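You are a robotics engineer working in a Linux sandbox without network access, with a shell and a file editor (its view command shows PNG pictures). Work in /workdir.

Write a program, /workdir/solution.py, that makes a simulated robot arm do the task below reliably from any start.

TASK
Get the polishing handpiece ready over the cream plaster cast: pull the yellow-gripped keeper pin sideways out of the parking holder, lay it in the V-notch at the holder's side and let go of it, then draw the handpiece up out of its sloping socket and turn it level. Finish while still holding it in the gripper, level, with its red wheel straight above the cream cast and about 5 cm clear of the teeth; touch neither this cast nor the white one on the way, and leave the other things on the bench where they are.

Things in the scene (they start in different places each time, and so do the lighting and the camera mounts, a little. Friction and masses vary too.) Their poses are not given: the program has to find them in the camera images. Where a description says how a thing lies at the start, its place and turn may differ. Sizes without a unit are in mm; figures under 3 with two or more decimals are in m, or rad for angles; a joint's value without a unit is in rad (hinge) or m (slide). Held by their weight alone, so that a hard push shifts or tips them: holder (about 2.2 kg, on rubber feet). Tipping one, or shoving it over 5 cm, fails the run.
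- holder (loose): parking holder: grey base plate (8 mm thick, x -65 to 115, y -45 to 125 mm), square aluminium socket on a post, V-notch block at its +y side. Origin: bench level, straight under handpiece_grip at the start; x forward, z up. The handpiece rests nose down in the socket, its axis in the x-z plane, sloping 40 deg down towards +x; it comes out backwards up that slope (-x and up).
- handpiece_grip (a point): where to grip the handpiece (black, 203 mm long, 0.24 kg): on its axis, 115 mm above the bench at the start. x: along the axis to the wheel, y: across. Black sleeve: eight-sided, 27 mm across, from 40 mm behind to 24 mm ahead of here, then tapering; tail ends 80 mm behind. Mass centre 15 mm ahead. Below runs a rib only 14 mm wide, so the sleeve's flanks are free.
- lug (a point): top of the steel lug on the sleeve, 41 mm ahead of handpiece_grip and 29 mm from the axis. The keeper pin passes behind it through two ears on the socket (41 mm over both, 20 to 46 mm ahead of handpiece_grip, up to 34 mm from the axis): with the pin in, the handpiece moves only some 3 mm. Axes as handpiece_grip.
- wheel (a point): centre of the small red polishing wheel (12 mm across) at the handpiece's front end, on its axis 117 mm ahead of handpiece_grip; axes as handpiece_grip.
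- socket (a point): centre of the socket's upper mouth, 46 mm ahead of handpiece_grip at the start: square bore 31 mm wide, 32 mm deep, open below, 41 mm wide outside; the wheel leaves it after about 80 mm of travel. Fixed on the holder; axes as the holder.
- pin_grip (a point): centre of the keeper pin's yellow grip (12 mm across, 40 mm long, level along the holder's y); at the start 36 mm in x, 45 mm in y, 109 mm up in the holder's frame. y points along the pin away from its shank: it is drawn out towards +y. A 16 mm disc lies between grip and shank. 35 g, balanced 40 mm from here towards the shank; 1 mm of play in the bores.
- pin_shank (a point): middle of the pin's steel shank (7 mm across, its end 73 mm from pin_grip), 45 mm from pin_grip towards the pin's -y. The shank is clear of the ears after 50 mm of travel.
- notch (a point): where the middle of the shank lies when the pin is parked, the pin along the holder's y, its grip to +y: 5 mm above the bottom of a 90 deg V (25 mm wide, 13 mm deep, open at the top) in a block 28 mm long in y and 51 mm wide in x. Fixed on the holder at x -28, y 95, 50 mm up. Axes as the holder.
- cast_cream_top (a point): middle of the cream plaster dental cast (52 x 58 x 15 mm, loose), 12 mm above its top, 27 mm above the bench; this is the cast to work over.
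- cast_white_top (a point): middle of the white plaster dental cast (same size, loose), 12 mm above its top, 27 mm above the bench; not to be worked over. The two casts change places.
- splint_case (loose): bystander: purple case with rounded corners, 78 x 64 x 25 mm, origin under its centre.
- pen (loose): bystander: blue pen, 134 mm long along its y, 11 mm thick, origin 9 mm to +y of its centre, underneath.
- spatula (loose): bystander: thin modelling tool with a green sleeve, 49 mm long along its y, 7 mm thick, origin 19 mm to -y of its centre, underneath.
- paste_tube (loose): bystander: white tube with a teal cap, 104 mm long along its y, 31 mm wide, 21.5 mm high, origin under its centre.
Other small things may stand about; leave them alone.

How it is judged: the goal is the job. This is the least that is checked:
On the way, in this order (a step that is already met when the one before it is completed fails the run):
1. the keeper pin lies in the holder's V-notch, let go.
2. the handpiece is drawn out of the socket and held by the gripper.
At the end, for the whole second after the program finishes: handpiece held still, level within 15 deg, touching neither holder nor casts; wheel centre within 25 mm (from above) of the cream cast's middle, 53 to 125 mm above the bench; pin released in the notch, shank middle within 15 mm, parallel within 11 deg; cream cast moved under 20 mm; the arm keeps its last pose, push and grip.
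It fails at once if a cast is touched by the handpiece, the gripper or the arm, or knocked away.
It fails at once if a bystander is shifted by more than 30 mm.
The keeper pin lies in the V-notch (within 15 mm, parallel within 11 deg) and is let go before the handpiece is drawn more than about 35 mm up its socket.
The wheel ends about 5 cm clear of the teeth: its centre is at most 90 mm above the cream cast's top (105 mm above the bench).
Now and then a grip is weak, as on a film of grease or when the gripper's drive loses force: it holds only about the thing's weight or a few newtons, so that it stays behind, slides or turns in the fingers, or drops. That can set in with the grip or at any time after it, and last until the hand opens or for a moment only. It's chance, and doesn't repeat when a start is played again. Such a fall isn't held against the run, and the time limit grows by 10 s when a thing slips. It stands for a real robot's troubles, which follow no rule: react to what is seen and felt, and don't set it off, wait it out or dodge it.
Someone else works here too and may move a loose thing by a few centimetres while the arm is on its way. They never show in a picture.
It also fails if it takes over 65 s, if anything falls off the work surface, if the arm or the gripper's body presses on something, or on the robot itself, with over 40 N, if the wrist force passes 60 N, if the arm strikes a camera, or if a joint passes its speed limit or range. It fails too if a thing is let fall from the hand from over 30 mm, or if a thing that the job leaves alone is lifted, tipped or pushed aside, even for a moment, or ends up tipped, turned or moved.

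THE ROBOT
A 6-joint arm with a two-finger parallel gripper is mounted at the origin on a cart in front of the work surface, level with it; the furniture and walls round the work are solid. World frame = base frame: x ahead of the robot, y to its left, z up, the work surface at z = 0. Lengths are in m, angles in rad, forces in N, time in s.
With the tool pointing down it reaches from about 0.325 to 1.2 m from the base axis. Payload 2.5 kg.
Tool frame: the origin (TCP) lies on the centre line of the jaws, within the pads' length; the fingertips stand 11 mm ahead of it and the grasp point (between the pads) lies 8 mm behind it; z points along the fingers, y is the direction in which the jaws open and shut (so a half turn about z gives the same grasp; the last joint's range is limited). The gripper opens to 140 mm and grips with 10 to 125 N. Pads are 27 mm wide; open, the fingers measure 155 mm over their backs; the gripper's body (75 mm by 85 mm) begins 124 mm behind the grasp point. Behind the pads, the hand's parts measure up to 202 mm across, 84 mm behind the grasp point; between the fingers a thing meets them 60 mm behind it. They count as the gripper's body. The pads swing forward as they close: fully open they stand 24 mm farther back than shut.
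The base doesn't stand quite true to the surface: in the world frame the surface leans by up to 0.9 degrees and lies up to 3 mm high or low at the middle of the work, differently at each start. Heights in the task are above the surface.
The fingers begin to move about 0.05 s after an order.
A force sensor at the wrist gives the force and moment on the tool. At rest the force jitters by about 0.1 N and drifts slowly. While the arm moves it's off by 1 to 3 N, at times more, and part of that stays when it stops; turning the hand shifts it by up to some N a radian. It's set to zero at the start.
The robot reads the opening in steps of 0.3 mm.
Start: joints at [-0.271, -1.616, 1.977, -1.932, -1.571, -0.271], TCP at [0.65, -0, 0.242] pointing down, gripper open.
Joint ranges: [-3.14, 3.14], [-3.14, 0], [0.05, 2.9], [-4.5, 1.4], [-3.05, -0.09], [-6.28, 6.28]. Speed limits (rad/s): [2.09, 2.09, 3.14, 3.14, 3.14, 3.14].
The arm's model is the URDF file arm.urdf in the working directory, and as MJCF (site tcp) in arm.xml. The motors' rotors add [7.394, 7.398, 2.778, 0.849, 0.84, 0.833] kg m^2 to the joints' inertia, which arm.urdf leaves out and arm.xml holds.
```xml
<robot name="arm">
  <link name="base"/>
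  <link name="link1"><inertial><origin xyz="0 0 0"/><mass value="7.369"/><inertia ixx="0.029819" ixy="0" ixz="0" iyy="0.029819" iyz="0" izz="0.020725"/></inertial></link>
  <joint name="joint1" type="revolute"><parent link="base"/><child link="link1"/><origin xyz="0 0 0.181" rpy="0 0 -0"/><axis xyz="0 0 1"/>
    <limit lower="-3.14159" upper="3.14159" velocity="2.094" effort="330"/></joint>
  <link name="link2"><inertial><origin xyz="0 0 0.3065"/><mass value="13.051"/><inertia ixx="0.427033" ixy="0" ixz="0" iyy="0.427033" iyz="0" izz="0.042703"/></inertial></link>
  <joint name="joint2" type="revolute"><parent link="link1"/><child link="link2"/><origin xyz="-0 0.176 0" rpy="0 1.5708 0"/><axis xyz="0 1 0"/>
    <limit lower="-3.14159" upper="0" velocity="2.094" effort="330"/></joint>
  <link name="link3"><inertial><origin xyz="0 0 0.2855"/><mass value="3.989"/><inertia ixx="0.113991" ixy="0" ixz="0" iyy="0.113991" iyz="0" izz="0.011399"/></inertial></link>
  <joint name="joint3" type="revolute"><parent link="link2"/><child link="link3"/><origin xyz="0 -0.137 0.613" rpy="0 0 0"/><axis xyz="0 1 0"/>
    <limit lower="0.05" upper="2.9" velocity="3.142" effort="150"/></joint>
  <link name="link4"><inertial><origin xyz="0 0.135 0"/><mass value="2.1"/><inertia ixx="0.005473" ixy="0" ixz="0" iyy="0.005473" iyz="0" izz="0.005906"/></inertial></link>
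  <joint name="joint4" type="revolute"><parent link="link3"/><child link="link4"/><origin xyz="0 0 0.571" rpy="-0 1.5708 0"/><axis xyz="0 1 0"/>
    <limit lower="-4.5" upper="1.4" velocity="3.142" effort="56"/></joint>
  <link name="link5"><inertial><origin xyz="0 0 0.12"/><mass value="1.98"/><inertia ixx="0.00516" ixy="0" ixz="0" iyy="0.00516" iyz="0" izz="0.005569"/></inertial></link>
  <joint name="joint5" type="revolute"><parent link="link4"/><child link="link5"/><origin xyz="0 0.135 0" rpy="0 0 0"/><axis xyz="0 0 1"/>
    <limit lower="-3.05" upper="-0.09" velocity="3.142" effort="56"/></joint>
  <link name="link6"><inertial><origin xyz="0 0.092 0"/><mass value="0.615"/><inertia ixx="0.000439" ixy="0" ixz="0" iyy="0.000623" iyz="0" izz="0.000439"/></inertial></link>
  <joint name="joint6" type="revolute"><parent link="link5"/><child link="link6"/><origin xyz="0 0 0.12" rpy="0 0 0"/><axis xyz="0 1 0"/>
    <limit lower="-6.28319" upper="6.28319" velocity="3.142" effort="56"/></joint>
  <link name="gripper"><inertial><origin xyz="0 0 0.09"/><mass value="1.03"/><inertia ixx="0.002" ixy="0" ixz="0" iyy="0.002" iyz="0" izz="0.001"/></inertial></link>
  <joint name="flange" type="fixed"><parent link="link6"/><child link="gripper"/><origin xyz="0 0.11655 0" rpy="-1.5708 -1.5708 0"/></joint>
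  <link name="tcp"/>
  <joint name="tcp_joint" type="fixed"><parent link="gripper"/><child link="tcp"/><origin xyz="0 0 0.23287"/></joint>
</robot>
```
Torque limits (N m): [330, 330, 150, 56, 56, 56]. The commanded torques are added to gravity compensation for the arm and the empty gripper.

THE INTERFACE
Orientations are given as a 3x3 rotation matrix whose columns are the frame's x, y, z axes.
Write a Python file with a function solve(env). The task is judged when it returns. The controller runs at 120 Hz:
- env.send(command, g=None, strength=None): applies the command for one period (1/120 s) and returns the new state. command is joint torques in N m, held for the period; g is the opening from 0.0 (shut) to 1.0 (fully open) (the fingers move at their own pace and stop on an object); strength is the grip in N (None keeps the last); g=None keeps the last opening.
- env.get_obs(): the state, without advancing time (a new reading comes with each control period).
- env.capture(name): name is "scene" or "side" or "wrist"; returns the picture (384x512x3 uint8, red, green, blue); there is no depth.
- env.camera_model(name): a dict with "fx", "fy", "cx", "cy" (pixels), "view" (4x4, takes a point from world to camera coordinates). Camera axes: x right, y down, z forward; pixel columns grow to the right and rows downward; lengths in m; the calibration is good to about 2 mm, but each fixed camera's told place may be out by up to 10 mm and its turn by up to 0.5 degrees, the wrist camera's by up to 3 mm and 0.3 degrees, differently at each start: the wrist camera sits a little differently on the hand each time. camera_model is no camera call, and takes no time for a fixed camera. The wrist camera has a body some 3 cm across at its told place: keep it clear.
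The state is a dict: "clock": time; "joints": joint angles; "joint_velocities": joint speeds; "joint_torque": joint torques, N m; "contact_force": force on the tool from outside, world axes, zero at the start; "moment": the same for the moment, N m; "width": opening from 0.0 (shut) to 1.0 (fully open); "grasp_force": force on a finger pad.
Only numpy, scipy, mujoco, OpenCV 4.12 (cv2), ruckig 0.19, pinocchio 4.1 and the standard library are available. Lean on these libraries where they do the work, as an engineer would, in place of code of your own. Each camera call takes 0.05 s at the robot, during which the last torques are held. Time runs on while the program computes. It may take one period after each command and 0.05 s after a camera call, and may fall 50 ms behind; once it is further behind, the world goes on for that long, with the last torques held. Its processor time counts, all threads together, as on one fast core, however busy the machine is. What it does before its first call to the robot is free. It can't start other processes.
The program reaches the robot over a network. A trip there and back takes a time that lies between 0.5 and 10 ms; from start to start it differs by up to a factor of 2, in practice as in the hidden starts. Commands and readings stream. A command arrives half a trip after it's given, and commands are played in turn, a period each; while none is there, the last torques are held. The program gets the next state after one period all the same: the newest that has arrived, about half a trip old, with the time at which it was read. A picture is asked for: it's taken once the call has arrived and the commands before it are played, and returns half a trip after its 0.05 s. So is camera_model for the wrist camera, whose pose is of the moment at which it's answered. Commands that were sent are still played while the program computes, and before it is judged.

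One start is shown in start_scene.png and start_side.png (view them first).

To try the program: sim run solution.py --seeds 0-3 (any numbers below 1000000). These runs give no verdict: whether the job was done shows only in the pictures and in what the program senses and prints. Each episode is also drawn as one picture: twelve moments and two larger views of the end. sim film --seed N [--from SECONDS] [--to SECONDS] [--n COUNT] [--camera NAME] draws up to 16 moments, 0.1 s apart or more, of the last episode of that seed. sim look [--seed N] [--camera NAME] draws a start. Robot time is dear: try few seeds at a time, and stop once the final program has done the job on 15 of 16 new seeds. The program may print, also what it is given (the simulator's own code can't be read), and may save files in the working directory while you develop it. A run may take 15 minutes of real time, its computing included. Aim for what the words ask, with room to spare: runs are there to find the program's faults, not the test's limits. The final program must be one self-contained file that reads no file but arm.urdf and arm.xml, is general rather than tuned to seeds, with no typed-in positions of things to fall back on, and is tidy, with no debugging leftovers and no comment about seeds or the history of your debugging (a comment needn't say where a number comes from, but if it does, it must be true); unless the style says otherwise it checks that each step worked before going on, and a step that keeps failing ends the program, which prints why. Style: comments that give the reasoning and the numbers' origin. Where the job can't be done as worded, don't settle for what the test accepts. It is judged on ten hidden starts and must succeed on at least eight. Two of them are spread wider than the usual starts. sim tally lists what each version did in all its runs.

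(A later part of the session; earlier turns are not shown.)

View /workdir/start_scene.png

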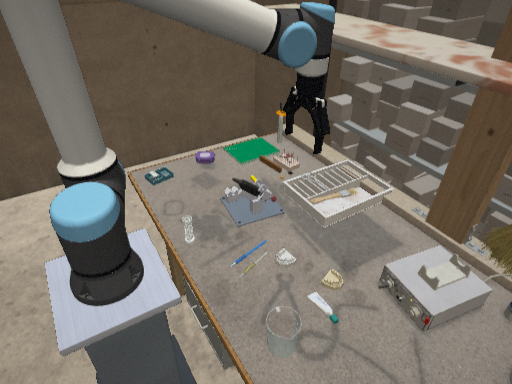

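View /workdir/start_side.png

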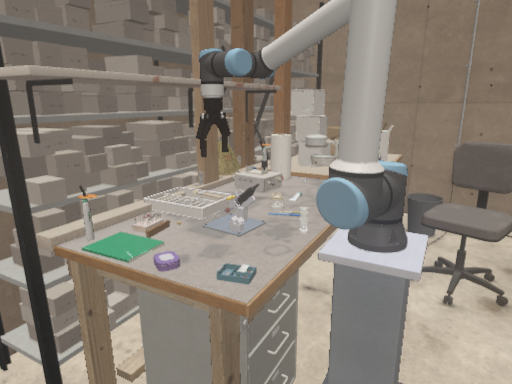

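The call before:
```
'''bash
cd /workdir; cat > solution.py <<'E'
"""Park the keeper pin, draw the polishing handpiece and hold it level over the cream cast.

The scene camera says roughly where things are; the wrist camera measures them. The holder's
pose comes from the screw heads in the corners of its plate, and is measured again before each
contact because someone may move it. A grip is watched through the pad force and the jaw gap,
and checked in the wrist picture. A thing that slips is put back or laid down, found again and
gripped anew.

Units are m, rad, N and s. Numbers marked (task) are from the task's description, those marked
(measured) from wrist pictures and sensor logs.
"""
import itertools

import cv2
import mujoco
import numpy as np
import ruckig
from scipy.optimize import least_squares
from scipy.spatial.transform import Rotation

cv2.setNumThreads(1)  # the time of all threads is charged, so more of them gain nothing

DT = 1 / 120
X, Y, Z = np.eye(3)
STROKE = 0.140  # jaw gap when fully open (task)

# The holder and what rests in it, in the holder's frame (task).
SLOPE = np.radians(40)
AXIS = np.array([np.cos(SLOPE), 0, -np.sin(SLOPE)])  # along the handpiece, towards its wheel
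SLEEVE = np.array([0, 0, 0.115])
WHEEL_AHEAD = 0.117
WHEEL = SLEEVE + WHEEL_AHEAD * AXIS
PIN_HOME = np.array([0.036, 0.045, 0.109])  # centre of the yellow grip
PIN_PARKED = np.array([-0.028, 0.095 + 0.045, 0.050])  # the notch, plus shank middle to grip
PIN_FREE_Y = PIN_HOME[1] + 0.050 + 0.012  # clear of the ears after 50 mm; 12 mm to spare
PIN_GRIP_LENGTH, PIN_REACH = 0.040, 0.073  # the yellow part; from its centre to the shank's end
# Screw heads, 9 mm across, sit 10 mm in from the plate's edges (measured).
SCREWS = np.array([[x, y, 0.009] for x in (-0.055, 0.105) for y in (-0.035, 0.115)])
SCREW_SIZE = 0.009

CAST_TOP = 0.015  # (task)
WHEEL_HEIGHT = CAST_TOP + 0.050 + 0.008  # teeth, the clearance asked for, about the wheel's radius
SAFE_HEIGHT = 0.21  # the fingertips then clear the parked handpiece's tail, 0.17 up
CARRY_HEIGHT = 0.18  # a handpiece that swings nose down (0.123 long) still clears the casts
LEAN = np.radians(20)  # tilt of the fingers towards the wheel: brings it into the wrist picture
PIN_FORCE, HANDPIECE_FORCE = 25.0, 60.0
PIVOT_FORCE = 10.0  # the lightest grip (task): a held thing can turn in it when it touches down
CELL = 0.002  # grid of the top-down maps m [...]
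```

View /workdir/m.png

```text
seed 1: ran (22.01 s)
  peaks (forces smoothed over 0.04 s; joint_speed as a share of its limit): {'wrist_N': 6.57, 'joint_speed': 0.54}
  printed:
      1.3 s  holder at [0.498 0.151], turned 15 deg
      7.3 s  pin in hand: slid +1 mm, shank contrast 61
     12.2 s  pin lies in the notch, +1 mm along it
     17.4 s  handpiece is clear and held
     20.6 s  wheel 3 mm from the cast's middle, 71 mm above the bench, handpiece -1 deg from level
     20.6 s  done
    /workdir/dev/data/r216669170.pkl
seed 1 drawn, picture: /workdir/pics/film_5_1.png
1 run
```

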